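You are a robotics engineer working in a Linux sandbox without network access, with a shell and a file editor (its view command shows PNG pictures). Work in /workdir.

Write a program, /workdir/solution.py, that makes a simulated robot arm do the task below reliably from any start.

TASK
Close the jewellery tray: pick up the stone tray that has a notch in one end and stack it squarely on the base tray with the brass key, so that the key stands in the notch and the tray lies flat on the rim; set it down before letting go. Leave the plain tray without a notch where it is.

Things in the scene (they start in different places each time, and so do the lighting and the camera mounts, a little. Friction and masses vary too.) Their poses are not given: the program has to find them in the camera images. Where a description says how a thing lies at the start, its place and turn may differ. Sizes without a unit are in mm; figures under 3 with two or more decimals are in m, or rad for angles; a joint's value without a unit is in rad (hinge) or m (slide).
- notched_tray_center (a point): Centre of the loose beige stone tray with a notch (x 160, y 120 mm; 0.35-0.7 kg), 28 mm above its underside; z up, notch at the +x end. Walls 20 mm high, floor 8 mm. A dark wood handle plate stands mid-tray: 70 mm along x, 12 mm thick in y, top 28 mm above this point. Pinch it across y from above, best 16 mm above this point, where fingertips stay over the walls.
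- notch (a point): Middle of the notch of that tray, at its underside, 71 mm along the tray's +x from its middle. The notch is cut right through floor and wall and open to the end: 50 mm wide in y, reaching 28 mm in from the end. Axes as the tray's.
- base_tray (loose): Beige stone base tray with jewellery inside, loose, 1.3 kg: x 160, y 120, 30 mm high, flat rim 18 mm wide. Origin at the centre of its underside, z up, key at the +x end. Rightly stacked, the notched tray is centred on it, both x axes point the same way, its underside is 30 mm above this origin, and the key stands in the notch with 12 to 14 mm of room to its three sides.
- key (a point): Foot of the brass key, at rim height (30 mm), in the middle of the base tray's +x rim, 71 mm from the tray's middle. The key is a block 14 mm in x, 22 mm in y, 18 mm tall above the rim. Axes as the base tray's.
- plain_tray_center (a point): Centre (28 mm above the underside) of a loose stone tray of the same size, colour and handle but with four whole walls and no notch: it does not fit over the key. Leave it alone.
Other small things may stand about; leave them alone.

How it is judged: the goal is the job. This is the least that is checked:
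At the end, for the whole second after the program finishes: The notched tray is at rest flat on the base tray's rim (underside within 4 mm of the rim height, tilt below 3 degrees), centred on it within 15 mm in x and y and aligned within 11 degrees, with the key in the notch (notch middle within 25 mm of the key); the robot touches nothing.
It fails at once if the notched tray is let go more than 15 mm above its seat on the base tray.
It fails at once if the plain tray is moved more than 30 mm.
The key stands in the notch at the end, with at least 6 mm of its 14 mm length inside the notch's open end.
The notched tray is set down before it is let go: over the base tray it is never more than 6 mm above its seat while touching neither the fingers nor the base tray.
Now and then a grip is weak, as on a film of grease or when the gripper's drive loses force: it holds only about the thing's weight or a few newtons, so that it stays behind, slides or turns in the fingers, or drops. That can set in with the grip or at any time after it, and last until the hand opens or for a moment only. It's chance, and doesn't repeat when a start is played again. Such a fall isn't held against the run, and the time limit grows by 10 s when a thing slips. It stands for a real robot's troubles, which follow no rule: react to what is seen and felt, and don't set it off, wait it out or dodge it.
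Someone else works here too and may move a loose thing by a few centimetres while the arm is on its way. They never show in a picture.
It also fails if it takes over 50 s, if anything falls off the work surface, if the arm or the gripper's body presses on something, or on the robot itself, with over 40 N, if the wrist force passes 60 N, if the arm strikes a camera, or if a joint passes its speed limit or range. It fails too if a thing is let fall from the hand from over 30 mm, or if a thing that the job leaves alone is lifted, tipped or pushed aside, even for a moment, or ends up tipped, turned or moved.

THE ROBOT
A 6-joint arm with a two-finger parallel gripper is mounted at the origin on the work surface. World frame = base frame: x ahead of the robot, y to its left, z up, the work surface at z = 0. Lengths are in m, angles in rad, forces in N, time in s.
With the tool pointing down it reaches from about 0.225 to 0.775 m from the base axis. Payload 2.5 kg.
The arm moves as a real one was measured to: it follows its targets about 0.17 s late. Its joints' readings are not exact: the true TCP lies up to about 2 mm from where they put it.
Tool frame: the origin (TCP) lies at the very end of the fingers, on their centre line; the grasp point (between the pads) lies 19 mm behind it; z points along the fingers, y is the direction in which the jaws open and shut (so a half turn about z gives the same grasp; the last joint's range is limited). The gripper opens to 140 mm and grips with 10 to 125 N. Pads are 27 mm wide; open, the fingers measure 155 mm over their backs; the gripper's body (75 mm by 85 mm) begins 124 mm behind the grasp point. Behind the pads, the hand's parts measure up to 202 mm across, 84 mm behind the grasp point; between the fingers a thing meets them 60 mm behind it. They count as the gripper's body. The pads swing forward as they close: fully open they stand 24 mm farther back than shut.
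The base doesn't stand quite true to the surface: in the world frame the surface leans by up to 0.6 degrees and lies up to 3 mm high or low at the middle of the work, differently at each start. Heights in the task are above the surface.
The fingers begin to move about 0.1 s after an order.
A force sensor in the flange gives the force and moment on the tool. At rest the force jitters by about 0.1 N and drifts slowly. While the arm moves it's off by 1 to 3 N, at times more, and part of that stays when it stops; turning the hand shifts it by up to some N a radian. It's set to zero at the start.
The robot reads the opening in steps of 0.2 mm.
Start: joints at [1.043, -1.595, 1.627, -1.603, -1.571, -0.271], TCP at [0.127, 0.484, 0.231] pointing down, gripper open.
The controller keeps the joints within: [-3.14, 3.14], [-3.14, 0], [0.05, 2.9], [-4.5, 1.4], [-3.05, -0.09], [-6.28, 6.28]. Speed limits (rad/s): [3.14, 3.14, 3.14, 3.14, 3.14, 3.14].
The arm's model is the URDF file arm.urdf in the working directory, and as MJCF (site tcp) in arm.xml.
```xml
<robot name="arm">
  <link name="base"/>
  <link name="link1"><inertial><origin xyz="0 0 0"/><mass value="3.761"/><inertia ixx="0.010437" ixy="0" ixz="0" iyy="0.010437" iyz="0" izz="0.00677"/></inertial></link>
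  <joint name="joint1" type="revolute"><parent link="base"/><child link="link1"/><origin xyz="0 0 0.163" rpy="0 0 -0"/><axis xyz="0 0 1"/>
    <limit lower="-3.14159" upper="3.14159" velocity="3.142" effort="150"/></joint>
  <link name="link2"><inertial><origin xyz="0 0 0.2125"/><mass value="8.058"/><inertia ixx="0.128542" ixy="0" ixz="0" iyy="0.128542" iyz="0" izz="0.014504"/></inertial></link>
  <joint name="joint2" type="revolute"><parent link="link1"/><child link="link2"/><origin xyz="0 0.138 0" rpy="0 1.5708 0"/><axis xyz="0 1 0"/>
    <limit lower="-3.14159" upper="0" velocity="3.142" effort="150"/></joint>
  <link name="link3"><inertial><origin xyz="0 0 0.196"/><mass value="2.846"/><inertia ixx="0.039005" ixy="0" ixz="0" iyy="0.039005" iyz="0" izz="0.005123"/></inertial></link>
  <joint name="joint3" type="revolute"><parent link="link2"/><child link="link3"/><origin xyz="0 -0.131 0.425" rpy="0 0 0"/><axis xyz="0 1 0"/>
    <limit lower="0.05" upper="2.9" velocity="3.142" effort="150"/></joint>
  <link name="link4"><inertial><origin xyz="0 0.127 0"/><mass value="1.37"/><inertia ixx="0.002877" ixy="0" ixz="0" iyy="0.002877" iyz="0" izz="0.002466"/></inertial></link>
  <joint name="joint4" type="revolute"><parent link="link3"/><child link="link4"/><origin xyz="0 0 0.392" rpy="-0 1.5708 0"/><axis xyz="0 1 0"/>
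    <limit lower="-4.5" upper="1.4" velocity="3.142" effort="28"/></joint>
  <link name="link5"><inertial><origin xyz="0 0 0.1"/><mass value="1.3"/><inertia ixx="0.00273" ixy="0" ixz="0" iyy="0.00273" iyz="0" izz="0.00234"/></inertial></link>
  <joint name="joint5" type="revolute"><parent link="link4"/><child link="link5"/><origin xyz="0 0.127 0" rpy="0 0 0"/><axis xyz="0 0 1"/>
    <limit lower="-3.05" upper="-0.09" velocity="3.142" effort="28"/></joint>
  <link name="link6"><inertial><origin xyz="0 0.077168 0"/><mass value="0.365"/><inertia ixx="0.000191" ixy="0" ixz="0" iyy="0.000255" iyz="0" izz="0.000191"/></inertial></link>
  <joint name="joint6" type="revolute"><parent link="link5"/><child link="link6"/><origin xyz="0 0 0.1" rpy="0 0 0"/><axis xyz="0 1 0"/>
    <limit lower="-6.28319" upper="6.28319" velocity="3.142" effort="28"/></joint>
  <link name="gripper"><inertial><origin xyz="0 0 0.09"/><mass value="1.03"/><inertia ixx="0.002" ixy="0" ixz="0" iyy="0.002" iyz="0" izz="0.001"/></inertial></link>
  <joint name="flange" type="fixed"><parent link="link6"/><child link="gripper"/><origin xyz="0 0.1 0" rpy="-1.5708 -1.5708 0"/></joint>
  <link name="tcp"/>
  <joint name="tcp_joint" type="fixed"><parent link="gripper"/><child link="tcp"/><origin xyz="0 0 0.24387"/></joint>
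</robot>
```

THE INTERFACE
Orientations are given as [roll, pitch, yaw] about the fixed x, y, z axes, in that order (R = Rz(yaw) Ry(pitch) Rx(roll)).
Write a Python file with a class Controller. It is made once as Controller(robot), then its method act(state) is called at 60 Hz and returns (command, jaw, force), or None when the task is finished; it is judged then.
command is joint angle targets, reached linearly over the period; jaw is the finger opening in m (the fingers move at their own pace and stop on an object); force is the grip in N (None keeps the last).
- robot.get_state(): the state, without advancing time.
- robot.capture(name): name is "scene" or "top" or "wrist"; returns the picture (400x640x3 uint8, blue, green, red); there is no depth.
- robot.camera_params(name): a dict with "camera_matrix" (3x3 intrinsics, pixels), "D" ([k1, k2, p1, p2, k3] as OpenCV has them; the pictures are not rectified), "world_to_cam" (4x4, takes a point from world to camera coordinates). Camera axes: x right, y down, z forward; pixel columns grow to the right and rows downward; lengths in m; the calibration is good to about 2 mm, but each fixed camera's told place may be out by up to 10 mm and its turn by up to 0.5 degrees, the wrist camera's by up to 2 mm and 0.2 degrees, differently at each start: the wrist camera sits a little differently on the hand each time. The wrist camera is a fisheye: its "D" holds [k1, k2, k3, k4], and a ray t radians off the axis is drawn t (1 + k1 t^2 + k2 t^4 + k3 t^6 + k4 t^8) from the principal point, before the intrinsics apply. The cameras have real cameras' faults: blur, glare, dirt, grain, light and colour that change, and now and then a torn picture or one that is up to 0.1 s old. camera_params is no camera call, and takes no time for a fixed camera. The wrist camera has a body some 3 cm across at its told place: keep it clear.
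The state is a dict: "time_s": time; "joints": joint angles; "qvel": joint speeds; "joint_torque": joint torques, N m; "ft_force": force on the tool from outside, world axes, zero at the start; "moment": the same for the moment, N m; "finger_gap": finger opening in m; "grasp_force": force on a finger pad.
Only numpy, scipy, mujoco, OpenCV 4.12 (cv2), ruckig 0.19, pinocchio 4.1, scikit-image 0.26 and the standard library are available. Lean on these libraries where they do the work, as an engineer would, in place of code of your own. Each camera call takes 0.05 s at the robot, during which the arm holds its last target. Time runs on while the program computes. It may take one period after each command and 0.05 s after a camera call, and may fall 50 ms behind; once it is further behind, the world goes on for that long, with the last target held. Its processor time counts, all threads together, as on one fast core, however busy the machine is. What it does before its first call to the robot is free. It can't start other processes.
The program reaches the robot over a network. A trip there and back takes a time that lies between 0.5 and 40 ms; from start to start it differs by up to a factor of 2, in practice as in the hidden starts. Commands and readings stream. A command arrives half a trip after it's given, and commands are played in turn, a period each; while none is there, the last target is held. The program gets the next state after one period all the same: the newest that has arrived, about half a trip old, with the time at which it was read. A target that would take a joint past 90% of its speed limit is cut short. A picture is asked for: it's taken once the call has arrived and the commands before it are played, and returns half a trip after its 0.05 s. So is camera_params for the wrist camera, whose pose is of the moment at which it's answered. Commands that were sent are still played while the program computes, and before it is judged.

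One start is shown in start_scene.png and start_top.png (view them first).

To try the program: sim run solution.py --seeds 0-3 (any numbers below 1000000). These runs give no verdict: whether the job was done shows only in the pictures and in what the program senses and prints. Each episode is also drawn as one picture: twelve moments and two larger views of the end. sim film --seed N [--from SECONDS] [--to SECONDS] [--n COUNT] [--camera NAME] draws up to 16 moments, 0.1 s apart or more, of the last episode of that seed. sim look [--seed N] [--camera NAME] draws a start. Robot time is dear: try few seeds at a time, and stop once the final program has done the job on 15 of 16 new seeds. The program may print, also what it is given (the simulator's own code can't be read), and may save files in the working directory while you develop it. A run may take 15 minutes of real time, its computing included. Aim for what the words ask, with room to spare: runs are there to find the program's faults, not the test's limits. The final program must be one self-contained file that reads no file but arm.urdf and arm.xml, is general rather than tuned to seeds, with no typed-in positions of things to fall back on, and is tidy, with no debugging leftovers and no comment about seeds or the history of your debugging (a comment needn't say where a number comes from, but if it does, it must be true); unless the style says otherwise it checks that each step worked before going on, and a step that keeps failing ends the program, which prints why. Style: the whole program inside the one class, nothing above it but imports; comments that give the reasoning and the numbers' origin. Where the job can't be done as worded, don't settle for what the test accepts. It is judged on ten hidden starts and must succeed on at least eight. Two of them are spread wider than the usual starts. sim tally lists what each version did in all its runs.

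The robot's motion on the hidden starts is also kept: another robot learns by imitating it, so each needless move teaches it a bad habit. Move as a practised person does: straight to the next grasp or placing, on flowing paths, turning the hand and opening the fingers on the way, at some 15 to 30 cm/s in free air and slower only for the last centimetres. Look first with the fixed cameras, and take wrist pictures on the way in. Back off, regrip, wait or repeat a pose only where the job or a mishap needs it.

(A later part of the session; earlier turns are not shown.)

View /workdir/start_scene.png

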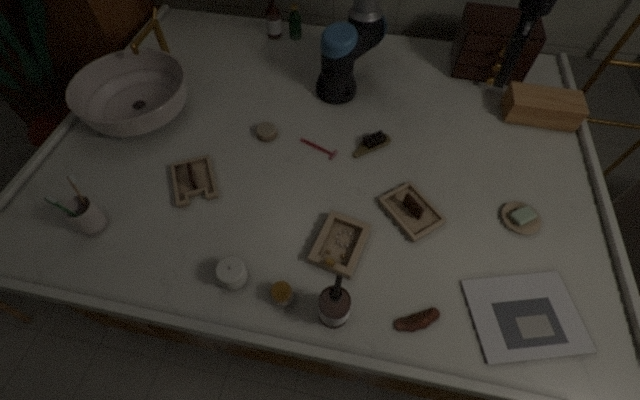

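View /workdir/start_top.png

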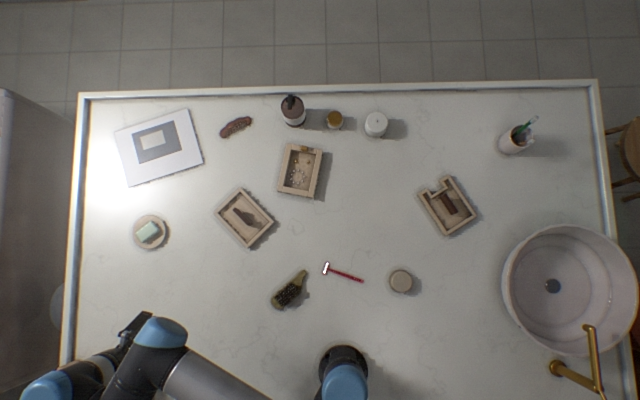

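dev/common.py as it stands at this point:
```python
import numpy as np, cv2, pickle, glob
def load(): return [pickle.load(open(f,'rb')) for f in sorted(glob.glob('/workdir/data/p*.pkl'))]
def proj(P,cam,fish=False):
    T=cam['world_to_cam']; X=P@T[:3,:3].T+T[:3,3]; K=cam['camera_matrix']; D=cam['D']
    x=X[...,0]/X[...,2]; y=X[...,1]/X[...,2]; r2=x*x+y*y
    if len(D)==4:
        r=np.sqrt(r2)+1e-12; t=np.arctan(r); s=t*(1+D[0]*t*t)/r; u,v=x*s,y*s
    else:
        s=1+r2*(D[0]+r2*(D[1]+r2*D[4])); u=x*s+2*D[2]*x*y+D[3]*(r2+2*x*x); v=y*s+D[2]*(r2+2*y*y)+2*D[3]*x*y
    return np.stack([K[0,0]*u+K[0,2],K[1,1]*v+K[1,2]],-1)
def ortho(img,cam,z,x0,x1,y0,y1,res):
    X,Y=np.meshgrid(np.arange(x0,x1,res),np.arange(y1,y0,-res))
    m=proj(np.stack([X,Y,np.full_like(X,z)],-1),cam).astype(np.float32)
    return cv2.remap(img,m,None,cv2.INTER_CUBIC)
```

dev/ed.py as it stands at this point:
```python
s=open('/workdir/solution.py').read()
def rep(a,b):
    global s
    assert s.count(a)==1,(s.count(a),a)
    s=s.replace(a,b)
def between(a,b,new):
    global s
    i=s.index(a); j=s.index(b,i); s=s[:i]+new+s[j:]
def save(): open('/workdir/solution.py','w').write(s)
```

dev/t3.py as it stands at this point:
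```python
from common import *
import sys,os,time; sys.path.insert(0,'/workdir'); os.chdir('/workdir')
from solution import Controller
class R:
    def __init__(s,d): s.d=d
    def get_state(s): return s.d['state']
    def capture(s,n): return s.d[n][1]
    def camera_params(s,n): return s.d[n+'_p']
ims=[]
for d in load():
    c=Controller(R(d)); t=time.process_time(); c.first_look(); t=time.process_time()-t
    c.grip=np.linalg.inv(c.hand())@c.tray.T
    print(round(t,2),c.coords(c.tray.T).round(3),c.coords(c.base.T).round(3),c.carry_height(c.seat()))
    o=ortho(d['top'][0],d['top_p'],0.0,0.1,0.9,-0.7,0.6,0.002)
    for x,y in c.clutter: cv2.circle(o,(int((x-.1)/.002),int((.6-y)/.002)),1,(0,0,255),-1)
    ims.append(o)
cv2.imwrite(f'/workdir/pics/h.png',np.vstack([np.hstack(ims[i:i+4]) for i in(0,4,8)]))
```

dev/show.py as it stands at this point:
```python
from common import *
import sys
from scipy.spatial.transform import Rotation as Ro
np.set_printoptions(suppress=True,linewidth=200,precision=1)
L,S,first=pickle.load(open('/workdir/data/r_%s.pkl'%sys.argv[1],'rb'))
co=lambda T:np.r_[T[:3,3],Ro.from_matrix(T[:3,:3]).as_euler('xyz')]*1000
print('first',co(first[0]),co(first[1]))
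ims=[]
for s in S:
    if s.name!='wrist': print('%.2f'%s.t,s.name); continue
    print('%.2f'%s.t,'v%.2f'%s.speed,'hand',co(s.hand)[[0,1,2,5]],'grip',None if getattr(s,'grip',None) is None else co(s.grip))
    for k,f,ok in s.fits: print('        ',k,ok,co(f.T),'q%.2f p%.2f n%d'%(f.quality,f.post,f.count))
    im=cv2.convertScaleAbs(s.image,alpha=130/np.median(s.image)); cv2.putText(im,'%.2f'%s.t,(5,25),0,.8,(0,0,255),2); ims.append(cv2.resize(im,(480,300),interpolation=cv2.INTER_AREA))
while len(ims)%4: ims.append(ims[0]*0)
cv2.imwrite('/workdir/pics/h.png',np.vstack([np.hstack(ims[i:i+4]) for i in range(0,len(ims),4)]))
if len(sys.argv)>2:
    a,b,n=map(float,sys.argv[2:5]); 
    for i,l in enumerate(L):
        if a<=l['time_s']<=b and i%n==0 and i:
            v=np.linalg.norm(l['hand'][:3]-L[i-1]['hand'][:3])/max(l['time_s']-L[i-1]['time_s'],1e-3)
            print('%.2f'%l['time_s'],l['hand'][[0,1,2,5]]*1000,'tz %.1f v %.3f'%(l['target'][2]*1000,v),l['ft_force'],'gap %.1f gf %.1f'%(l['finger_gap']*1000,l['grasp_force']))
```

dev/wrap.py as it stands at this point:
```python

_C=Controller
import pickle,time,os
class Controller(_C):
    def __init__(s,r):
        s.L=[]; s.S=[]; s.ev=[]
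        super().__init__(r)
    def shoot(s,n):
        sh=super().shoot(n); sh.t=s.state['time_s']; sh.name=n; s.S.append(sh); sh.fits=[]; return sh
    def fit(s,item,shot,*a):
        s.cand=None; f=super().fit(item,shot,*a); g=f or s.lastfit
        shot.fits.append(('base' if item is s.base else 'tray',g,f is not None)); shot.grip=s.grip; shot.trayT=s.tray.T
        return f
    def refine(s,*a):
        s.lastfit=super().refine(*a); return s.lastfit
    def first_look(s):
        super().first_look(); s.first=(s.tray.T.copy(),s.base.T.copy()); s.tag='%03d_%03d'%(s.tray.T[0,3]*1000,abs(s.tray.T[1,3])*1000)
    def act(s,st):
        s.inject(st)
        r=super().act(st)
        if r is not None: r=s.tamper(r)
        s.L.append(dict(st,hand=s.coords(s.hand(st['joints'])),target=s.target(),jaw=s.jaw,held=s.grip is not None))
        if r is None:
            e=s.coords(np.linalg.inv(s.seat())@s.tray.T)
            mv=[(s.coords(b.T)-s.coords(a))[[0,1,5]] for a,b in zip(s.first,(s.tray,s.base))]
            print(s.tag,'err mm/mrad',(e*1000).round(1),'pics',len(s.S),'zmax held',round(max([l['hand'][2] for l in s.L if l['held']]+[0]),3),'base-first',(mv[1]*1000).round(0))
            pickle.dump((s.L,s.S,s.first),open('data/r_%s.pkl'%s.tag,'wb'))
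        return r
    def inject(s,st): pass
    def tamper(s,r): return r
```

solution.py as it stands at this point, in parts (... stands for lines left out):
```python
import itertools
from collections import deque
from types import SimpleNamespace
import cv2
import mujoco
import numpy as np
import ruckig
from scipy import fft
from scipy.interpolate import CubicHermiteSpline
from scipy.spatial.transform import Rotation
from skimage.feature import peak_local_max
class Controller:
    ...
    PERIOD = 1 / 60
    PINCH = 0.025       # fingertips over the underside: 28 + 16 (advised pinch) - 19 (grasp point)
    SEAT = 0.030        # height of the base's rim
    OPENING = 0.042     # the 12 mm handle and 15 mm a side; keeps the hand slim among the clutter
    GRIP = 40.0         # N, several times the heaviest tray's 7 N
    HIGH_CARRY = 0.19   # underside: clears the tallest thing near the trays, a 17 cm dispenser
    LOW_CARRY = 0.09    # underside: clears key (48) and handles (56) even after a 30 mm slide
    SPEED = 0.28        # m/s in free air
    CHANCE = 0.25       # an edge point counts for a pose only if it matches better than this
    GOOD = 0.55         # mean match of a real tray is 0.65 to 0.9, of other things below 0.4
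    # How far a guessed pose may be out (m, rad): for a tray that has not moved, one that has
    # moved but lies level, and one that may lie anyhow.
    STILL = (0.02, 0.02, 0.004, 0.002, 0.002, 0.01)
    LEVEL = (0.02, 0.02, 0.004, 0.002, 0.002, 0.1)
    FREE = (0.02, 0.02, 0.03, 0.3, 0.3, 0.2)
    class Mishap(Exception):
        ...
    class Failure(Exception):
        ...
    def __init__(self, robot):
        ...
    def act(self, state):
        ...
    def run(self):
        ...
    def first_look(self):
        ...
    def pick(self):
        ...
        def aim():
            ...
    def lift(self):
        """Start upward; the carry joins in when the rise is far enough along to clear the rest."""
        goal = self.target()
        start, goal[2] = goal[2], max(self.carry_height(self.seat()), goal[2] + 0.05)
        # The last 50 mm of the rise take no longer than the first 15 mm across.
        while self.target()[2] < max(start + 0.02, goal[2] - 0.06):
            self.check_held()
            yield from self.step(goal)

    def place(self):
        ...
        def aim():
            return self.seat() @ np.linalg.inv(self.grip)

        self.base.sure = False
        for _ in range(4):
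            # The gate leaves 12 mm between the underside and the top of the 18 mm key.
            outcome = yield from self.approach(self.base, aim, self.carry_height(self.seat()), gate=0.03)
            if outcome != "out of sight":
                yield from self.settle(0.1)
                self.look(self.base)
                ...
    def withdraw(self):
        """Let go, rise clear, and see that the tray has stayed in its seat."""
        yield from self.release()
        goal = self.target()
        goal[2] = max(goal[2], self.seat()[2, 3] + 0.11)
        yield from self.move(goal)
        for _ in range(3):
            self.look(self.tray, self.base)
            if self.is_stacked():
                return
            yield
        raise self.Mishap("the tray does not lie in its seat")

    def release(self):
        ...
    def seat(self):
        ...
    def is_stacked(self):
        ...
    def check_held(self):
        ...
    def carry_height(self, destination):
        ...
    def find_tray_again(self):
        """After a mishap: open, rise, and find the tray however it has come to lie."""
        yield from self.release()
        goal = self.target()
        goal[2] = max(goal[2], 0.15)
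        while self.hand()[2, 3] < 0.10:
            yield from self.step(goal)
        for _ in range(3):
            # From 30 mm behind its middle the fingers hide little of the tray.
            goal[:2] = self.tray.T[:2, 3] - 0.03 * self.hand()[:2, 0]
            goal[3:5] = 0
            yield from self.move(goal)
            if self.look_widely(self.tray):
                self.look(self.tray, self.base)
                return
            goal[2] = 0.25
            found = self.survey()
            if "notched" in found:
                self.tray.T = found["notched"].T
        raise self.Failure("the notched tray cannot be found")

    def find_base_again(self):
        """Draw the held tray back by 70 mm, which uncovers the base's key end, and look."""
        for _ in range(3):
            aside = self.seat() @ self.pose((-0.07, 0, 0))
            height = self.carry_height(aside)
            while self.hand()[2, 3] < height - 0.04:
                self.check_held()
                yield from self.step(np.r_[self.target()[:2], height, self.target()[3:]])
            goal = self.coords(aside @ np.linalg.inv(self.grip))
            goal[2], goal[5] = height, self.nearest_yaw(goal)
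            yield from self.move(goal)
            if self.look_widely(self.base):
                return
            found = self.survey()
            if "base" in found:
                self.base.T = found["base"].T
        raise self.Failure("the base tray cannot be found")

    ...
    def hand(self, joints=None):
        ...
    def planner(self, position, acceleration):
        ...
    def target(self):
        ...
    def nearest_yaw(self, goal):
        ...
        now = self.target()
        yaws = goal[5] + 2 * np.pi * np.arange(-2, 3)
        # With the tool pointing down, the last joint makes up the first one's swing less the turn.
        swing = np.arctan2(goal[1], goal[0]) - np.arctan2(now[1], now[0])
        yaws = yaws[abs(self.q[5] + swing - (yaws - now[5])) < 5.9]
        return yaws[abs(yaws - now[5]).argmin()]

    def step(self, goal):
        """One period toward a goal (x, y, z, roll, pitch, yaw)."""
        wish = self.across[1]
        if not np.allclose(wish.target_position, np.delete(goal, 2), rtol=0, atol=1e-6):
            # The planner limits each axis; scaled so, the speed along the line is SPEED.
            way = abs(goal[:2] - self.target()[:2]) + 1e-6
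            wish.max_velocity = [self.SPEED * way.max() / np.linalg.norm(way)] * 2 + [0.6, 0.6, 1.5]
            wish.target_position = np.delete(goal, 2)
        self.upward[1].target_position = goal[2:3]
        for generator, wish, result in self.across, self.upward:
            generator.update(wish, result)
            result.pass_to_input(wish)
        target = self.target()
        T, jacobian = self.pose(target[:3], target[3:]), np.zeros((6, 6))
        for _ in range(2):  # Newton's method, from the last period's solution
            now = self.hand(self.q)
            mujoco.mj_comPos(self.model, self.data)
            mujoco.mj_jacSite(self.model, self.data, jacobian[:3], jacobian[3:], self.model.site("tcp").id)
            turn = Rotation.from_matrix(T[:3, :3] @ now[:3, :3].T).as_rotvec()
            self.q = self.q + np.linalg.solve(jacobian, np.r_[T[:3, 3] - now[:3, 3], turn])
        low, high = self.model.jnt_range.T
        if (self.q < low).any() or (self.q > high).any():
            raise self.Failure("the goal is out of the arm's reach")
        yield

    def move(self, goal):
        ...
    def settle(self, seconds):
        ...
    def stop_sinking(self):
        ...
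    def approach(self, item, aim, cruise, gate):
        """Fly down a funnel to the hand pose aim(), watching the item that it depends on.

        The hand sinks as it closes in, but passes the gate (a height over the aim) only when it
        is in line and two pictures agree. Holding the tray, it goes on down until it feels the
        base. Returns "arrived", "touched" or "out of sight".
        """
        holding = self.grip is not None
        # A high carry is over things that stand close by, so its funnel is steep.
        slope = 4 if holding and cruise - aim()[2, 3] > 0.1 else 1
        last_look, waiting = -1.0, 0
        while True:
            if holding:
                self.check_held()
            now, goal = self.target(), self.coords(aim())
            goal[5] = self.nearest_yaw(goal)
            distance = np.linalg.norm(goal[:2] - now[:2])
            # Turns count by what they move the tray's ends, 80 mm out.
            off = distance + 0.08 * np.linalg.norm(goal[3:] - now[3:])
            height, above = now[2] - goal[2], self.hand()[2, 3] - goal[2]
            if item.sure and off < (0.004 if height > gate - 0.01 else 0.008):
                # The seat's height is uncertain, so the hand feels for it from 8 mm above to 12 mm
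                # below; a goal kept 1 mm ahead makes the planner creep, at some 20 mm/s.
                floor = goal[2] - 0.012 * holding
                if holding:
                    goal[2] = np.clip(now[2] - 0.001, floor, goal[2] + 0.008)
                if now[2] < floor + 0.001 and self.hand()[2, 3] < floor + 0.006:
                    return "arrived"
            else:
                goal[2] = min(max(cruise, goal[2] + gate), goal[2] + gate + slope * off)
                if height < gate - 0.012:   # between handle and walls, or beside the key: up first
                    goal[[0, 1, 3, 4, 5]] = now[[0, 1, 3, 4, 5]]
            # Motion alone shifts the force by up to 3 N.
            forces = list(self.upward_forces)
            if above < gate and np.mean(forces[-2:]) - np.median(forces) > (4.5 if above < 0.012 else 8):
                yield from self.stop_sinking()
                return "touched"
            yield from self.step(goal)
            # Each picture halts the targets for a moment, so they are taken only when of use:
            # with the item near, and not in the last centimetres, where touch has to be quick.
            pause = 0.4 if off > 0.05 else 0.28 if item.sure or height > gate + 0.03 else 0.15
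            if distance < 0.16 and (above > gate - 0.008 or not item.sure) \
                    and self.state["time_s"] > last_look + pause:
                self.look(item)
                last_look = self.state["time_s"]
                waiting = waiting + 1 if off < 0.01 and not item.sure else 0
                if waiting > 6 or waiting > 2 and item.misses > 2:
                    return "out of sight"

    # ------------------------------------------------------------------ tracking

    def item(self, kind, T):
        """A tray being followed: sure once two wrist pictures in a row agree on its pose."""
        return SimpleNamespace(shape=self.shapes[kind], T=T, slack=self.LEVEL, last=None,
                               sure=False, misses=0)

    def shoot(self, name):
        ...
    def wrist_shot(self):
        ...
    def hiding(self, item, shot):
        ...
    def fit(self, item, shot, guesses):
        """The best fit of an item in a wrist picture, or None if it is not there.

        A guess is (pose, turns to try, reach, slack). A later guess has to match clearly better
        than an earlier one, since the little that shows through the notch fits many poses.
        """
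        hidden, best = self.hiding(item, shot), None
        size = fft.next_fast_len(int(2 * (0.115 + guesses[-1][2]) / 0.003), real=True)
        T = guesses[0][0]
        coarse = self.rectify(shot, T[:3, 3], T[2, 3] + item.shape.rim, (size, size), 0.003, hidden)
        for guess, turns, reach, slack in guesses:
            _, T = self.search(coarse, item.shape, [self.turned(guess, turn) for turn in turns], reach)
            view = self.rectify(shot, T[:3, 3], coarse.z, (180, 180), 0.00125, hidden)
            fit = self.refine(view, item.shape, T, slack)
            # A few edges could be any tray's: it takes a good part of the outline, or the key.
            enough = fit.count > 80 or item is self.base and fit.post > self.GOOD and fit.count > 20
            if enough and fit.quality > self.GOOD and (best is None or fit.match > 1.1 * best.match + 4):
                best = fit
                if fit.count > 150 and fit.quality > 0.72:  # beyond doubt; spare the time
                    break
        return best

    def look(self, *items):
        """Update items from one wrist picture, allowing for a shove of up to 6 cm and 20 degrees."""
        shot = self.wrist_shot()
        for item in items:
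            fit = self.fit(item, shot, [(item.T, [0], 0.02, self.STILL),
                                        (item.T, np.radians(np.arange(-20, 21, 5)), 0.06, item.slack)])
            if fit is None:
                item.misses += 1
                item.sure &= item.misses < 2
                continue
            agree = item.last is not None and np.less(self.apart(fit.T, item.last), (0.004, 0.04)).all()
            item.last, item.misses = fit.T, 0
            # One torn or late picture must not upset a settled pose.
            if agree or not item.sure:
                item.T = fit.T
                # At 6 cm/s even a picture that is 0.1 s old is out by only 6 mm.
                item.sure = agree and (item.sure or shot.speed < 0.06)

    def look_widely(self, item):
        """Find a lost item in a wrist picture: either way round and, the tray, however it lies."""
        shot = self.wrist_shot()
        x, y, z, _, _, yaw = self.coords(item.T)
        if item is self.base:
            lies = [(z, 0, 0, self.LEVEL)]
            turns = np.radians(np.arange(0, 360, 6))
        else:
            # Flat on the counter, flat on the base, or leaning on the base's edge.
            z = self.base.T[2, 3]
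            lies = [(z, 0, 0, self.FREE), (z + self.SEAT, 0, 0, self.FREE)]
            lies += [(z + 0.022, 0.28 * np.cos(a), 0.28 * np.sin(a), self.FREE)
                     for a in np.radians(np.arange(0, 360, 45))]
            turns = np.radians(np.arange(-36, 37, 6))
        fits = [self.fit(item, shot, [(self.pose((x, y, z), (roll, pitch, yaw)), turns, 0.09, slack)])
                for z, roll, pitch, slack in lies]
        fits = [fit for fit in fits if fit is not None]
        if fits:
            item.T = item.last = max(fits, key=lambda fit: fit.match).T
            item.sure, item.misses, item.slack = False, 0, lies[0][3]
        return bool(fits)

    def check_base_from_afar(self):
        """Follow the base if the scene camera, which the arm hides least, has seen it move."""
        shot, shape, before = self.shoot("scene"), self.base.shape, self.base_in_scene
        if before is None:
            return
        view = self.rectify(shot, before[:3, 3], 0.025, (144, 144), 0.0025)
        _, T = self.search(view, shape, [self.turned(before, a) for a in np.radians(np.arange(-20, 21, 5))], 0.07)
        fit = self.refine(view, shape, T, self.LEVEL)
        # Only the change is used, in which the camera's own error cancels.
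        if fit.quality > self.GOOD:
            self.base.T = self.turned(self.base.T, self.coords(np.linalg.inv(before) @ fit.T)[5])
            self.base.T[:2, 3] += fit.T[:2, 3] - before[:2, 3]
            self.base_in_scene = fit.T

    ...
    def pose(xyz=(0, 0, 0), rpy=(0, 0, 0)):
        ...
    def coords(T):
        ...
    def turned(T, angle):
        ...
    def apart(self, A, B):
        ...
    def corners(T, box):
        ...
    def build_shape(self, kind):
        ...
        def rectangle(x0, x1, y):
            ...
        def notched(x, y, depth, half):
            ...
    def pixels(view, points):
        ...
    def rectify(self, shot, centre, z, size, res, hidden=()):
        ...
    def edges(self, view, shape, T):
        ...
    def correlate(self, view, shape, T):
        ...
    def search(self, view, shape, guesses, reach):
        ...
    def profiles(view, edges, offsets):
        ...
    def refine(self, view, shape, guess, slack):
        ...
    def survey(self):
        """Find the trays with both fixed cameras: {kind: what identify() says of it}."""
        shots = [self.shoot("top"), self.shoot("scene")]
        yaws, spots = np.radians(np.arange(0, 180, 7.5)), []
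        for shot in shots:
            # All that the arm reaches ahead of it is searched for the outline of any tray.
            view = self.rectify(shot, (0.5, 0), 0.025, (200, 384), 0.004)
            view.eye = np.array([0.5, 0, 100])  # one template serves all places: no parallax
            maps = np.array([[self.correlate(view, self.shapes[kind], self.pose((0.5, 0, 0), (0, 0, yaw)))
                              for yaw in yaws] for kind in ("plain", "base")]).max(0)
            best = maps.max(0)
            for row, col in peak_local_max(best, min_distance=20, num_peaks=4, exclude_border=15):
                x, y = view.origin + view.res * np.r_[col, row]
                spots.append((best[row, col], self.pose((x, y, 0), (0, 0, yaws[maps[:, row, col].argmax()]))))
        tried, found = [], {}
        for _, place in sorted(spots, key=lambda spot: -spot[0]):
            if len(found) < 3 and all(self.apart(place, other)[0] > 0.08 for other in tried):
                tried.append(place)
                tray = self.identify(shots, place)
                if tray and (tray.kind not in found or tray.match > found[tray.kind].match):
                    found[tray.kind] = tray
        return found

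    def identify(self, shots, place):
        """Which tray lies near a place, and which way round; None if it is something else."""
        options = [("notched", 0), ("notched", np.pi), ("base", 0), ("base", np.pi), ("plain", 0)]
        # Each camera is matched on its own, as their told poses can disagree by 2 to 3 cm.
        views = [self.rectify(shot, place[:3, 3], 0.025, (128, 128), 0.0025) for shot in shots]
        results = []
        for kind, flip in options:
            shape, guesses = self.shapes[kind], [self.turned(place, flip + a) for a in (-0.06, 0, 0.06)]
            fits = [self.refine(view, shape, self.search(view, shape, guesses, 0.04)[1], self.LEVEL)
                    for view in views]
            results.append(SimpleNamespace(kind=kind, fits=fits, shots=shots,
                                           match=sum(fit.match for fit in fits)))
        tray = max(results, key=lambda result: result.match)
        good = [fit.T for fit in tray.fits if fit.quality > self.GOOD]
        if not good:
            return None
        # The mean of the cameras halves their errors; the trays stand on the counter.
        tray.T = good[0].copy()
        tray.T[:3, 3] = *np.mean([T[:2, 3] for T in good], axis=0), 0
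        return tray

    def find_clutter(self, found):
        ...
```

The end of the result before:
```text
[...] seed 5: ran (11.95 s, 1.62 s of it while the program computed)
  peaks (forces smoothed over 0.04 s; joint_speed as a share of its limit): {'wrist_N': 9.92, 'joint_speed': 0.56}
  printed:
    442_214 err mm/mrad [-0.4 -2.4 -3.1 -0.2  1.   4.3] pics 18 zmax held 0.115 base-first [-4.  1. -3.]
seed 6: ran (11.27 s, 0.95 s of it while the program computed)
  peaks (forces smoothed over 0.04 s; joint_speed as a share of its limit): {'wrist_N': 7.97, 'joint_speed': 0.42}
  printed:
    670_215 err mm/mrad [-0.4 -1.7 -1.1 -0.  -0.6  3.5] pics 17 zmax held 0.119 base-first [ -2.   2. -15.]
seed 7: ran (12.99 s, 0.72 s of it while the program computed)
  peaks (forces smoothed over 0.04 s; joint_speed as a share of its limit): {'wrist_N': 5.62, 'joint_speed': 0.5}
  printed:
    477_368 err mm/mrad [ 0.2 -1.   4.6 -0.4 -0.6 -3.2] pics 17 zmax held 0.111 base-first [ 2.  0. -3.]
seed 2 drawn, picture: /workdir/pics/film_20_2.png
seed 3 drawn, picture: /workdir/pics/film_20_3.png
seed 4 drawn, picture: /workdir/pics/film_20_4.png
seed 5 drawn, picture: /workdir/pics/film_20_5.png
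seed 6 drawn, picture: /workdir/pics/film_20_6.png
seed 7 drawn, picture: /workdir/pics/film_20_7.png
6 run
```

```bash
cd /workdir/dev; cat > plot.py <<'E'
from common import *
import sys
rows=[]
for tag in sys.argv[1:]:
    L,S,first=pickle.load(open('/workdir/data/r_%s.pkl'%tag,'rb'))
    t=np.array([l['time_s'] for l in L]); h=np.array([l['hand'] for l in L]); h[:,5]=np.unwrap(h[:,5])
    g=np.diff(t); print(tag,'gaps',[(round(float(t[i]),1),round(float(g[i]),2)) for i in np.nonzero(g>0.04)[0]])
    im=np.full((260,1600,3),255,np.uint8); sc=1500/max(14,t[-1])
    v=np.r_[0,np.linalg.norm(np.diff(h[:,:2],axis=0),axis=1)/np.maximum(g,1e-3)]; w=np.r_[0,abs(np.diff(h[:,5]))/np.maximum(g,1e-3)]
    for y,col in ((h[:,2]*1000,(255,0,0)),(v*700,(0,0,255)),(w*100,(0,160,0)),(np.array([l['finger_gap'] for l in L])*1000,(0,0,0)),(100+5*np.array([l['ft_force'][2] for l in L]),(170,170,170)),(np.array([l['grasp_force'] for l in L]),(200,0,200))):
        cv2.polylines(im,[np.int32(np.c_[t*sc,250-y])],False,col,1,cv2.LINE_AA)
    for s in S: cv2.line(im,(int(s.t*sc),250),(int(s.t*sc),260),(0,0,0))
    for k in range(int(t[-1])+1): cv2.putText(im,str(k),(int(k*sc),12),0,.4,(0,0,0))
    cv2.putText(im,tag,(1500,40),0,.6,(0,0,0)); rows.append(im)
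cv2.imwrite('/workdir/pics/plot.png',np.vstack(rows))
E
python3 plot.py 535_203 614_288 601_311 442_214 670_215 477_368; python3 show.py 614_288; python3 show.py 442_214
cat > ends.py <<'E'
import cv2,sys,numpy as np
ims=[]
for f in sys.argv[1:]:
    im=cv2.imread(f)[675:,:600]; im=cv2.convertScaleAbs(cv2.resize(im,(480,360),interpolation=cv2.INTER_AREA),alpha=140/np.median(im)); cv2.putText(im,f.split('_')[-1][:-4],(5,50),0,.8,(0,0,255),2); ims.append(im)
while len(ims)%4: ims.append(ims[0]*0)
cv2.imwrite('/workdir/pics/ends.png',np.vstack([np.hstack(ims[i:i+4]) for i in range(0,len(ims),4)]))
E
python3 ends.py ../pics/film_20_*.png
```

View /workdir/pics/plot.png

View /workdir/pics/ends.png

```text
535_203 gaps [(0.0, 0.92), (3.4, 0.08), (3.9, 0.08), (4.3, 0.08), (4.6, 0.08), (4.9, 0.08), (5.4, 0.08), (6.9, 0.16), (7.4, 0.08), (7.9, 0.15), (8.3, 0.13), (8.5, 0.14), (8.7, 0.08), (9.1, 0.08), (10.0, 0.08)]
614_288 gaps [(0.0, 1.14), (4.1, 0.08), (4.5, 0.08), (4.9, 0.08), (5.2, 0.08), (5.5, 0.08), (6.0, 0.08), (7.7, 0.08), (8.1, 0.13), (8.6, 0.13), (8.9, 0.15), (9.2, 0.14), (9.5, 0.08), (9.9, 0.08), (10.7, 0.08)]
601_311 gaps [(0.0, 0.89), (3.9, 0.08), (4.3, 0.08), (4.7, 0.08), (5.0, 0.08), (5.3, 0.08), (5.7, 0.08), (7.8, 0.15), (8.3, 0.15), (8.7, 0.13), (9.0, 0.13), (9.4, 0.08), (9.7, 0.13), (11.0, 0.07)]
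442_214 gaps [(0.0, 1.17), (2.3, 0.08), (2.8, 0.08), (3.1, 0.08), (3.4, 0.08), (3.7, 0.08), (4.1, 0.08), (5.8, 0.2), (6.3, 0.15), (6.8, 0.13), (7.0, 0.15), (7.2, 0.15), (7.5, 0.13), (7.7, 0.14), (8.1, 0.14), (9.4, 0.08)]
670_215 gaps [(0.0, 0.78), (2.6, 0.08), (3.1, 0.08), (3.4, 0.08), (3.7, 0.07), (4.0, 0.08), (4.3, 0.08), (5.7, 0.14), (6.2, 0.15), (6.7, 0.15), (7.1, 0.08), (7.3, 0.14), (7.5, 0.08), (7.9, 0.08), (8.8, 0.07)]
477_368 gaps [(0.0, 0.71), (3.7, 0.08), (4.2, 0.08), (4.5, 0.08), (4.8, 0.08), (5.1, 0.08), (5.5, 0.08), (7.6, 0.08), (8.1, 0.08), (8.3, 0.08), (8.5, 0.08), (8.8, 0.12), (9.1, 0.13), (9.4, 0.08), (10.6, 0.08)]
first [  614.8  -288.5     0.      0.1     0.  -2162.1] [ 592.7   14.5    0.     0.1   -0.  1298.9]
0.07 top
0.13 scene
4.12 v0.28 hand [  508.8  -119.6   231.6 -2774.6] grip None
         tray True [  607.8  -286.3    -3.6     0.1     0.1 -2168.9] q0.81 p0.94 n281
4.61 v0.26 hand [  566.5  -221.8   218.8 -2424.9] grip None
         tray True [  598.9  -266.5    -4.1     0.5     0.1 -2164.9] q0.86 p0.89 n293
4.96 v0.09 hand [  595.5  -275.7   167.  -2224. ] grip None
         tray True [  598.8  -265.5    -3.9     0.6     0.  -2168.4] q0.87 p0.86 n255
5.25 v0.06 hand [  599.8  -282.3   121.2 -2177.2] grip None
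         tray True [  598.7  -265.2    -2.6     0.6     0.  -2173.4] q0.85 p0.79 n220
5.60 v0.01 hand [  599.1  -266.7    73.2 -2172.7] grip None
         tray True [  598.6  -265.1    -3.3     0.7     0.1 -2176.2] q0.86 p0.80 n209
6.02 scene
7.72 v0.13 hand [  596.6  -164.3   111.3 -3133.7] grip [  0.9   0.7 -23.8   0.2   0.1 -10.9]
         base True [ 588.8   19.1   -4.2    0.1    0.1 1299.7] q0.80 p0.87 n284
8.21 v0.13 hand [ 594.9 -107.   111.3 2510.5] grip [  1.    0.6 -25.3   0.3   0.1   4.8]
         base True [ 590.    19.1   -2.2    0.2    0.1 1286.5] q0.82 p0.89 n200
8.69 v0.13 hand [ 593.1  -57.5  111.3 1958. ] grip [  1.    0.5 -23.4   0.3   0.2   1.8]
         base True [ 589.1   18.9   -1.2    0.2    0.1 1281.1] q0.85 p0.90 n124
9.00 v0.11 hand [ 592.1  -30.3  111.3 1648.3] grip [  1.3   0.4 -22.7   0.4   0.2   0.6]
         base True [ 587.7   18.6   -0.4    0.2    0.1 1280.1] q0.79 p0.92 n95
9.22 v0.06 hand [ 591.2  -12.5  111.4 1470.5] grip [  1.3   0.4 -22.8   0.3   0.2   1.1]
         base True [ 586.8   18.     0.4    0.3    0.1 1279. ] q0.84 p0.94 n74
9.58 v0.07 hand [ 589.3    7.5  108.2 1323.4] grip [  1.5   0.4 -23.7   0.3   0.2   0.9]
         base True [ 586.3   18.4   -0.7    0.3    0.2 1281.1] q0.81 p0.93 n52
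9.93 v0.01 hand [ 586.4   16.6   77.  1281.1] grip [  0.3   0.6 -23.3   0.3   0.2  -1.4]
         base True [ 586.6   18.3   -0.8    0.3    0.2 1281.7] q0.90 p0.91 n40
10.81 v0.00 hand [ 587.4   17.9   53.2 1283. ] grip [  1.3   0.2 -23.4   0.3   0.2  -0.5]
         base True [ 587.4   18.    -0.9    0.3    0.2 1282.2] q0.91 p0.91 n37
11.86 v0.00 hand [ 587.5   17.8  135.1 1283.1] grip None
         tray True [ 586.9   19.1   30.1   -0.2   -0.2 1282.6] q0.70 p0.04 n224
         base True [ 587.    18.6   -0.9    0.3    0.2 1281.9] q0.94 p0.94 n37
first [442.7 214.2   0.    0.    0.  460.9] [ 598.6  -40.2    0.    -0.    -0.  2905.9]
0.07 top
0.13 scene
2.36 v0.28 hand [290.9 344.8 231.2 872.5] grip None
         tray True [438.7 217.5  -2.5   0.4  -0.1 451.2] q0.85 p0.88 n370
2.83 v0.27 hand [376.5 274.  219.4 649.8] grip None
         tray True [440.  218.   -3.3   0.4  -0.2 448. ] q0.87 p0.87 n333
3.17 v0.13 hand [427.  229.9 170.1 512.9] grip None
         tray True [440.5 219.2   0.8   0.6  -0.2 453.8] q0.88 p0.80 n261
3.43 v0.01 hand [439.3 218.8 127.2 456.5] grip None
         tray True [441.8 218.1   0.8   0.6  -0.1 455.7] q0.88 p0.82 n233
3.78 v0.01 hand [441.7 218.5  72.6 455. ] grip None
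         tray True [441.9 217.9   0.7   0.7  -0.1 457.8] q0.85 p0.71 n209
4.15 scene
5.87 v0.16 hand [ 505.   116.6  115.4 1390.5] grip [ -0.    0.1 -26.4   0.3   0.4  -2.1]
         base True [ 589.9  -33.3    1.5   -0.1    0.1 2903.9] q0.61 p0.00 n153
6.35 v0.14 hand [ 528.7   75.2  115.4 1851.5] grip [ -0.3   0.3 -28.2   0.4   0.5  -4.7]
         base False [ 630.9  -38.2    1.5   -0.1    0.1 2577.1] q0.37 p0.00 n111
6.83 v0.14 hand [ 553.    29.8  115.4 2370.9] grip [ -0.4   0.6 -27.9   0.4   0.4 -11.1]
         base False [  581.3   -38.6     1.5    -0.1     0.1 -3030.9] q0.00 p0.00 n1
7.07 v0.09 hand [ 563.9    9.2  115.3 2602.3] grip [ -0.3   0.3 -26.8   0.5   0.4  -9.3]
         base False [ 568.4  -39.1    1.5   -0.1    0.1 2551.5] q0.27 p0.00 n26
7.30 v0.07 hand [ 571.7   -5.3  115.3 2745.9] grip [ -0.1   0.3 -27.2   0.5   0.4  -8.5]
         base False [ 600.3   -4.9    1.4   -0.1    0.1 2810.4] q0.71 p0.00 n29
7.53 v0.05 hand [ 577.8  -16.7  115.3 2836.9] grip [ -0.2   0.4 -27.6   0.6   0.4  -8.4]
         base True [ 593.7  -38.3    1.5   -0.1    0.1 2904.1] q0.83 p0.84 n33
7.77 v0.05 hand [ 583.1  -24.8  113.5 2892.8] grip [ -0.4   0.6 -28.    0.7   0.3 -10.3]
         base True [ 594.9  -37.2    1.4   -0.1    0.1 2903.3] q0.85 p0.94 n38
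8.12 v0.02 hand [ 592.   -35.9   98.4 2913.4] grip [ -0.4   0.5 -28.    0.8   0.3  -9.8]
         base True [ 595.2  -37.4    1.3   -0.1    0.1 2903.3] q0.71 p0.97 n40
9.50 v0.00 hand [ 595.2  -36.8   54.4 2913.2] grip [ -0.2  -0.1 -26.7   0.8   0.3  -6.1]
         base True [ 595.7  -36.9    1.1   -0.1    0.1 2903.4] q0.92 p0.93 n36
10.58 v0.00 hand [ 595.3  -36.9  137.3 2913.1] grip None
         tray True [ 594.7  -36.6   26.9   -0.3    1.1 2905.5] q0.80 p0.90 n225
         base True [ 594.5  -39.     0.8   -0.1    0.1 2902.8] q0.89 p0.92 n37
```

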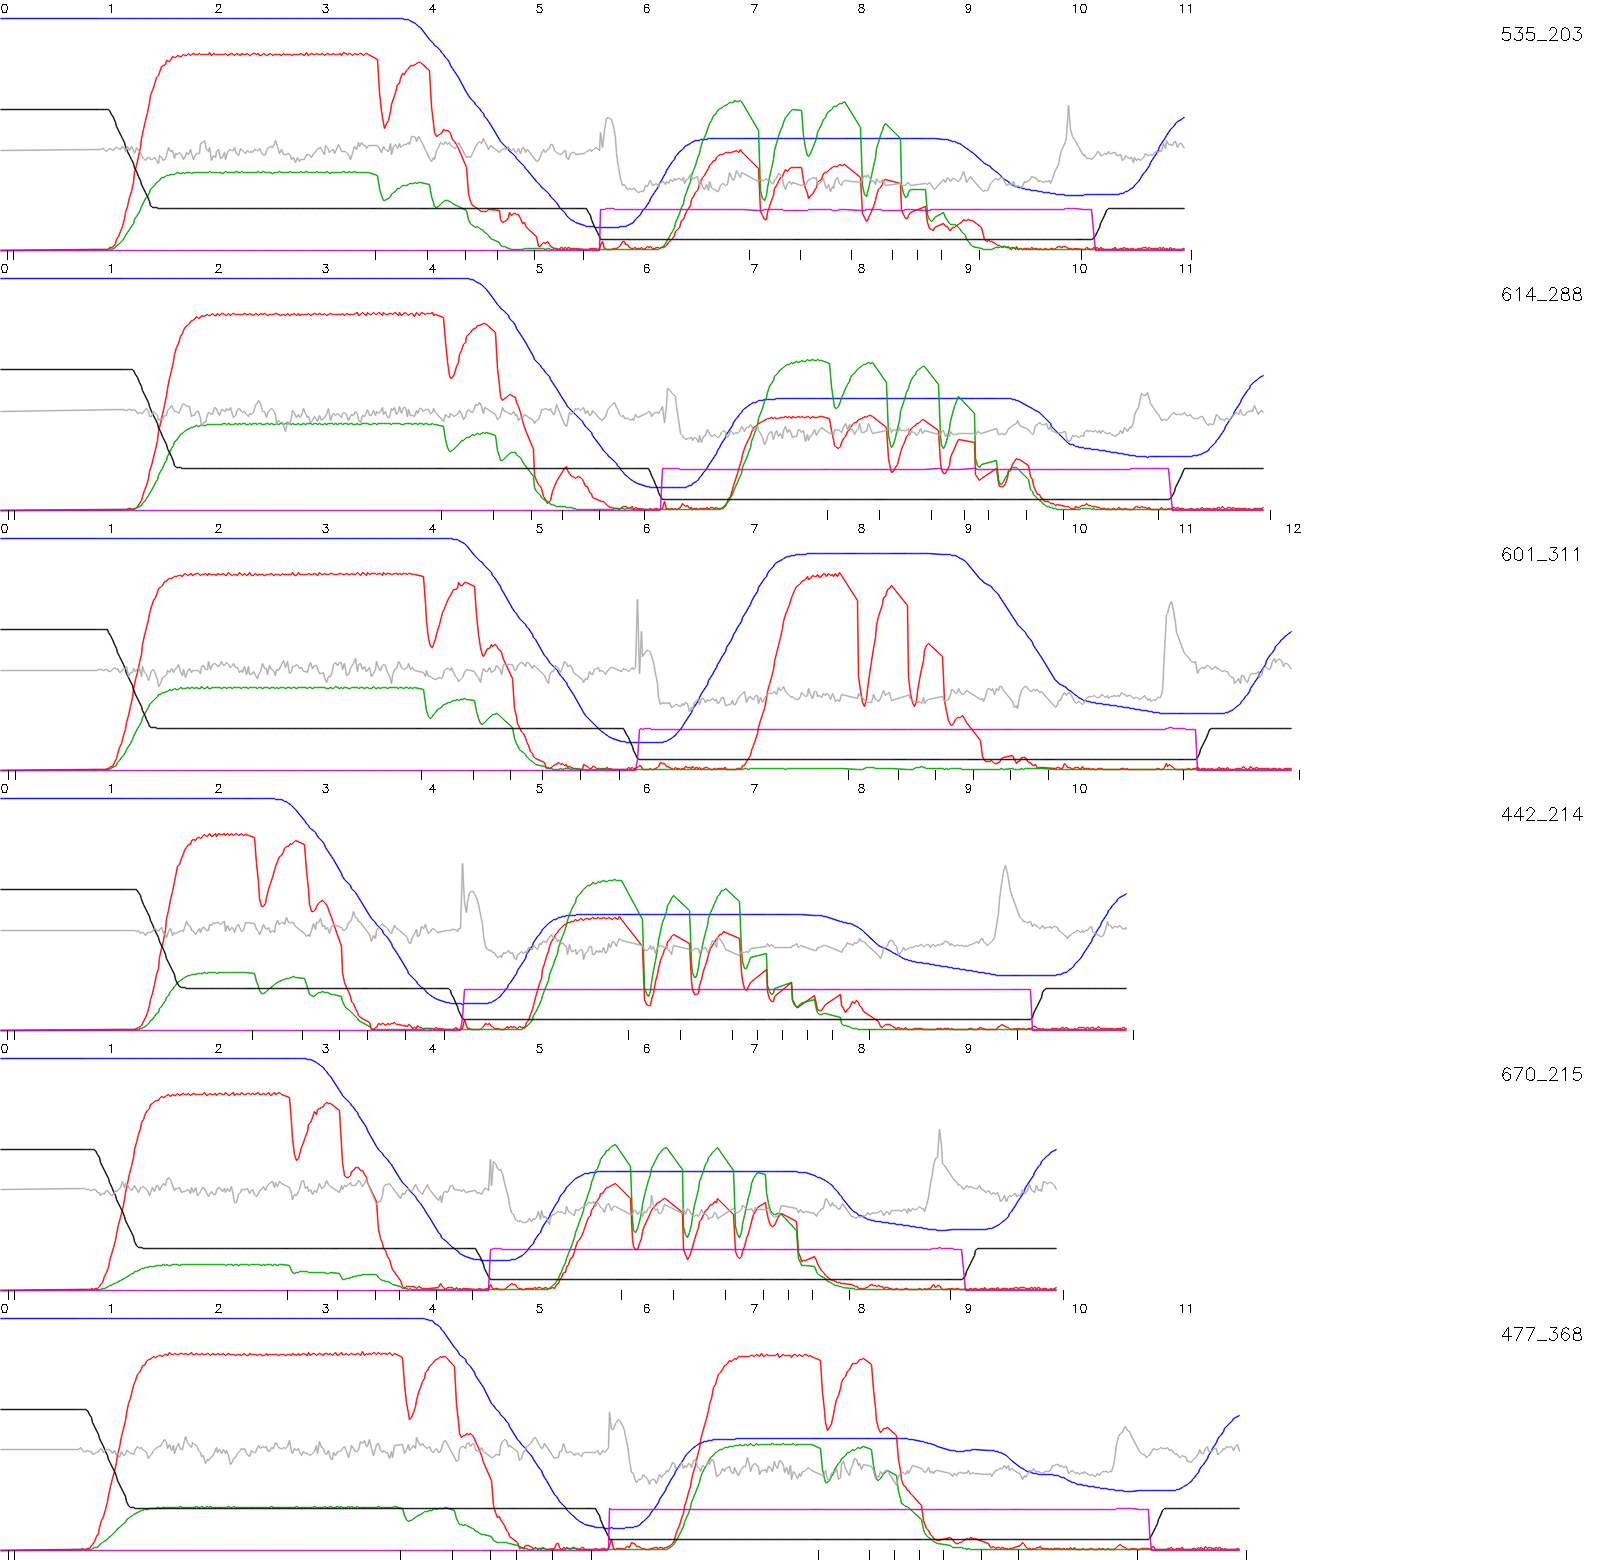

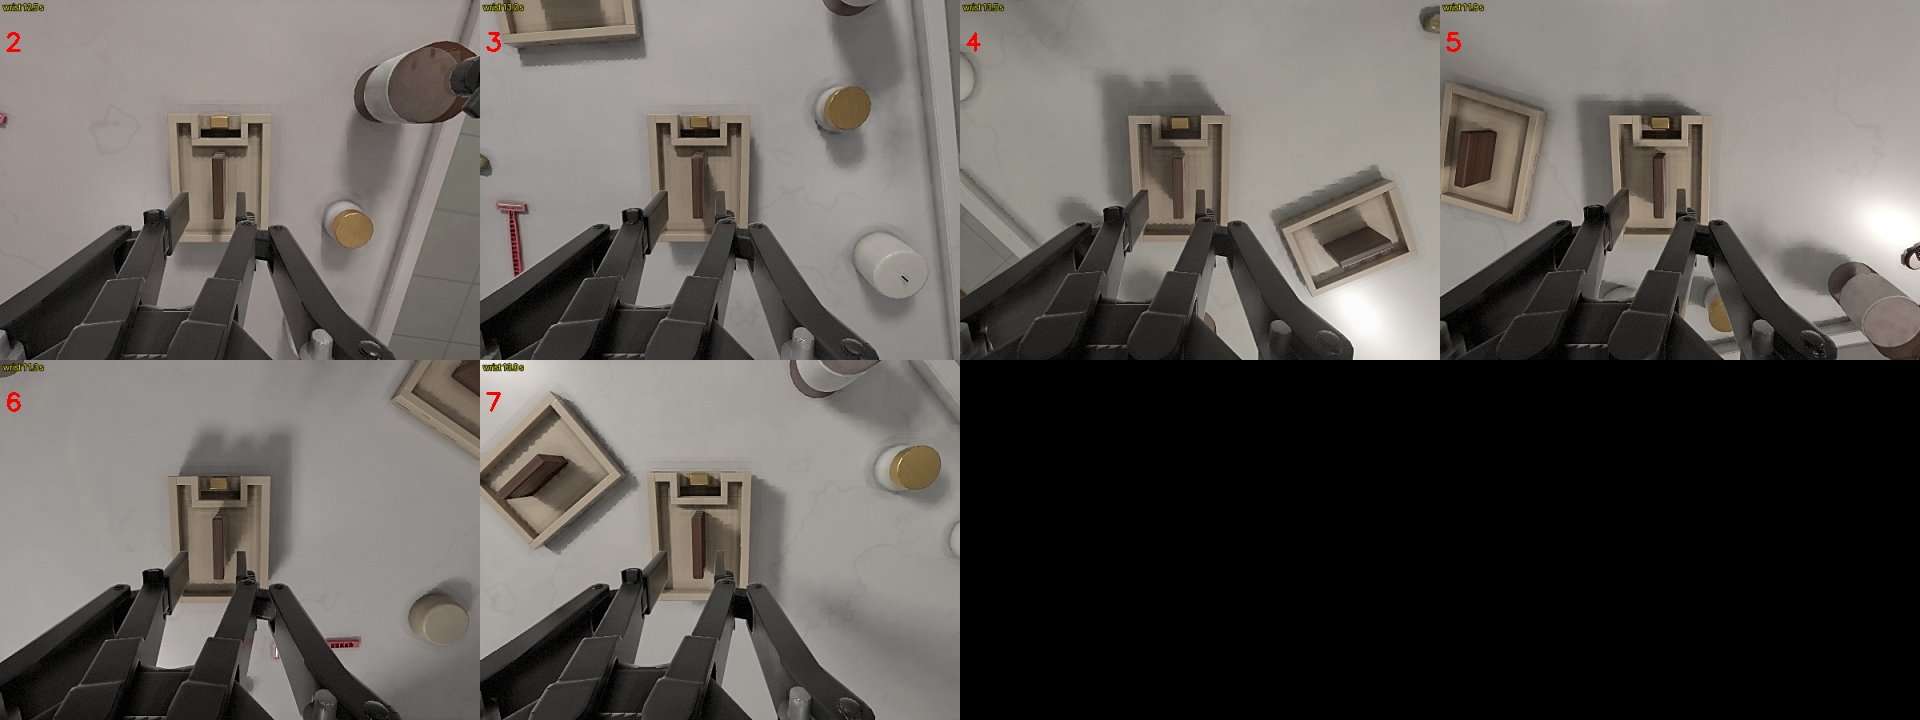

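```bash
cd /workdir/dev; python3 - <<'E'
from ed import *
import ed
# vision as generators
rep("""        for guess, turns, reach, slack in guesses:
""","""        for guess, turns, reach, slack in guesses:
            yield
""")
rep("""            view = self.rectify(shot, T[:3, 3], coarse.z,""","""            yield
            view = self.rectify(shot, T[:3, 3], coarse.z,""")
rep("""            fit = self.fit(item, shot, [(item.T, [0], 0.02, self.STILL),
                                        (item.T, np.radians(np.arange(-20, 21, 5)), 0.06, item.slack)])
""","""            fit = yield from self.fit(item, shot, [(item.T, [0], 0.02, self.STILL),
                                                   (item.T, self.SHOVE_TURNS, 0.06, item.slack)])
""")
rep("""[self.turned(before, a) for a in np.radians(np.arange(-20, 21, 5))]""","""[self.turned(before, turn) for turn in self.SHOVE_TURNS]""")
rep("""    CHANCE = 0.25 ""","""    SHOVE_TURNS = np.radians(np.arange(-20, 21, 5))     # tried for a tray that may have been moved
    CHANCE = 0.25 """)
rep("""        than an earlier one, since the little that shows through the notch fits many poses.
""","""        than an earlier one, since the little that shows through the notch fits many poses.
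        The work is spread over several periods, so that it does not hold up the arm.
""")
between("        fits = [self.fit(item","        if fits:","""        fits = []
        for z, roll, pitch, slack in lies:
            guess = self.pose((x, y, z), (roll, pitch, yaw))
            fit = yield from self.fit(item, shot, [(guess, turns, 0.09, slack)])
            fits += [fit] if fit else []
""")
ed.s=ed.s.replace("if self.look_widely(self.tray):","if (yield from self.look_widely(self.tray)):").replace("if self.look_widely(self.base):","if (yield from self.look_widely(self.base)):")
ed.s=ed.s.replace("  self.look(self.","  yield from self.look(self.")
rep("""                return
            yield
        raise self.Mishap("the tray does not lie""","""                return
        raise self.Mishap("the tray does not lie""")
rep("def step(self, goal):","def step(self, goal, periods=1):")
rep('''"""One period toward a goal (x, y, z, roll, pitch, yaw)."""''','''"""One command toward a goal (x, y, z, roll, pitch, yaw), worth this many periods of the plan."""''')
rep("in self.across, self.upward:","in [self.across, self.upward] * periods:")
rep("last_look, waiting = -1.0, 0","looking, last_look, hurry, waiting = None, -1.0, 0, 0")
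rep("floor, goal[2] + 0.008)","floor, goal[2] + 0.007)")
rep("now[2] - 0.001, floor","now[2] - 0.0014, floor")
rep("from 8 mm above to 12 mm\n                # below; a goal kept 1 mm ahead","from 7 mm above to 12 mm\n                # below; a goal kept 1.4 mm ahead")
between("""            yield from self.step(goal)
            # Each picture""","    # ------------------------------------------------------------------ tracking","""            # Pictures are taken only when of use: with the item near, and not in the last
            # centimetres, where touch has to be quick.
            pause = 0.45 if off > 0.015 else 0.25 if item.sure or height > gate + 0.03 else 0.15
            if looking is None and off < 0.14 and (above > gate - 0.008 or not item.sure) \\
                    and self.state["time_s"] > last_look + pause:
                waiting = waiting + 1 if off < 0.01 and not item.sure else 0
                if waiting > 7 or waiting > 3 and item.misses > 2:
                    return "out of sight"
                # A picture holds the targets for about four periods. Two are gained before it
                # and two after, and the arm's own lag smooths out the rest.
                for _ in range(2):
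                    yield from self.step(goal, 2)
                looking, last_look, hurry = self.look(item), self.state["time_s"], 2
            if looking is not None and next(looking, "done") == "done":
                looking = None
            yield from self.step(goal, 2 if hurry > 0 else 1)
            hurry -= 1

""")
rep("""            distance = np.linalg.norm(goal[:2] - now[:2])
""","")
rep("off = distance + 0.08","off = np.linalg.norm(goal[:2] - now[:2]) + 0.08")
between("        yaws, spots = np.radians","    def identify",'''        yaws, tried, found = np.radians(np.arange(0, 180, 7.5)), [], {}
        for shot in shots:
            # All that the arm reaches ahead of it is searched for the outline of any tray.
            view = self.rectify(shot, (0.5, 0), 0.025, (200, 384), 0.004)
            view.eye = np.array([0.5, 0, 100])  # one template serves all places: no parallax
            maps = np.array([[self.correlate(view, self.shapes[kind], self.pose((0.5, 0, 0), (0, 0, yaw)))
                              for yaw in yaws] for kind in ("plain", "base")]).max(0)
            for row, col in peak_local_max(maps.max(0), min_distance=20, num_peaks=4, exclude_border=15):
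                x, y = view.origin + view.res * np.r_[col, row]
                place = self.pose((x, y, 0), (0, 0, yaws[maps[:, row, col].argmax()]))
                if any(self.apart(place, other)[0] < 0.04 for other in tried):
                    continue
                tried.append(place)
                tray = self.identify(shots, place)
                if tray and (tray.kind not in found or tray.match > found[tray.kind].match):
                    found[tray.kind] = tray
                if len(found) == 3:
                    return found
        return found

''')
save()
w=open('wrap.py').read().replace("f=super().fit(item,shot,*a)","f=yield from super().fit(item,shot,*a)")
w=w.replace("        r=super().act(st)\n","        t0=time.process_time(); r=super().act(st); s.ev.append(time.process_time()-t0)\n").replace("'pics',len(s.S)","'cpu',np.sort(s.ev)[[len(s.ev)//2,-20,-10,-5,-2,-1]].round(3),'pics',len(s.S)")
open('wrap.py','w').write(w)
E
OMP_NUM_THREADS=1 python3 t3.py | cut -c1-60;  cd ..;  cat solution.py dev/wrap.py > dev/logged.py; sim run dev/logged.py --seeds 8-11
```

```text
0.51 [ 0.527 -0.439  0.    -0.     0.     0.622] [ 0.647  0.
0.46 [ 0.615 -0.289  0.     0.     0.    -2.161] [ 0.592  0.
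0.46 [ 0.529 -0.182  0.     0.     0.    -3.078] [ 5.410e-01
0.47 [ 0.536 -0.204  0.     0.    -0.    -0.905] [ 0.631  0.
0.48 [ 0.601 -0.312  0.     0.     0.    -2.249] [ 0.652  0.
0.47 [0.443 0.214 0.    0.    0.    0.461] [ 0.599 -0.04   0
0.45 [0.67  0.216 0.    0.    0.    1.862] [ 0.504  0.053  0
0.48 [ 0.477 -0.368  0.     0.     0.     2.72 ] [ 0.573  0.
0.45 [ 0.483  0.266  0.    -0.     0.    -0.148] [ 0.606 -0.
0.46 [ 0.466  0.459  0.    -0.     0.    -1.471] [ 0.544 -0.
0.5 [ 0.415  0.436  0.    -0.    -0.    -2.135] [ 0.502  0.0
0.55 [ 0.437 -0.327  0.    -0.    -0.    -0.403] [ 0.652  0.
seed 8: ran (10.13 s, 0.39 s of it while the program computed)
  peaks (forces smoothed over 0.04 s; joint_speed as a share of its limit): {'wrist_N': 14.18, 'joint_speed': 0.19}; upsets: ['notched_tray was moved 16 mm at 2.4 s']
  printed:
    483_266 err mm/mrad [ 0.9 -0.8 -5.1 -0.2 -1.6  0.4] cpu [0.    0.012 0.014 0.035 0.041 0.735] pics 16 zmax held 0.115 base-first [-8.  7. -9.]
seed 9: ran (11.28 s, 0.52 s of it while the program computed)
  peaks (forces smoothed over 0.04 s; joint_speed as a share of its limit): {'wrist_N': 6.97, 'joint_speed': 0.65}; upsets: ['notched_tray was moved 22 mm at 2.9 s']
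  printed:
    465_458 err mm/mrad [-0.3  1.   2.  -0.1 -0.1  1.8] cpu [0.    0.01  0.023 0.032 0.037 0.575] pics 17 zmax held 0.115 base-first [ -6.  -4. -21.]
seed 10: ran (11.46 s, 0.31 s of it while the program computed)
  peaks (forces smoothed over 0.04 s; joint_speed as a share of its limit): {'wrist_N': 11.78, 'joint_speed': 0.32}
  printed:
    437_326 err mm/mrad [ 0.6  0.1  2.1 -0.8 -0.1  0.6] cpu [0.    0.01  0.015 0.028 0.042 0.529] pics 14 zmax held 0.114 base-first [-4. -4.  8.]
seed 11: ran (11.22 s, 0.61 s of it while the program computed)
  peaks (forces smoothed over 0.04 s; joint_speed as a share of its limit): {'wrist_N': 18.84, 'joint_speed': 0.59}
  printed:
    419_432 err mm/mrad [ 0.2 -0.8  1.5 -1.9 -1.   0.2] cpu [0.    0.01  0.013 0.031 0.039 0.888] pics 14 zmax held 0.111 base-first [5. 2. 2.]
seed 8 drawn, picture: /workdir/pics/film_24_8.png
seed 9 drawn, picture: /workdir/pics/film_24_9.png
seed 10 drawn, picture: /workdir/pics/film_24_10.png
seed 11 drawn, picture: /workdir/pics/film_24_11.png
4 run
```

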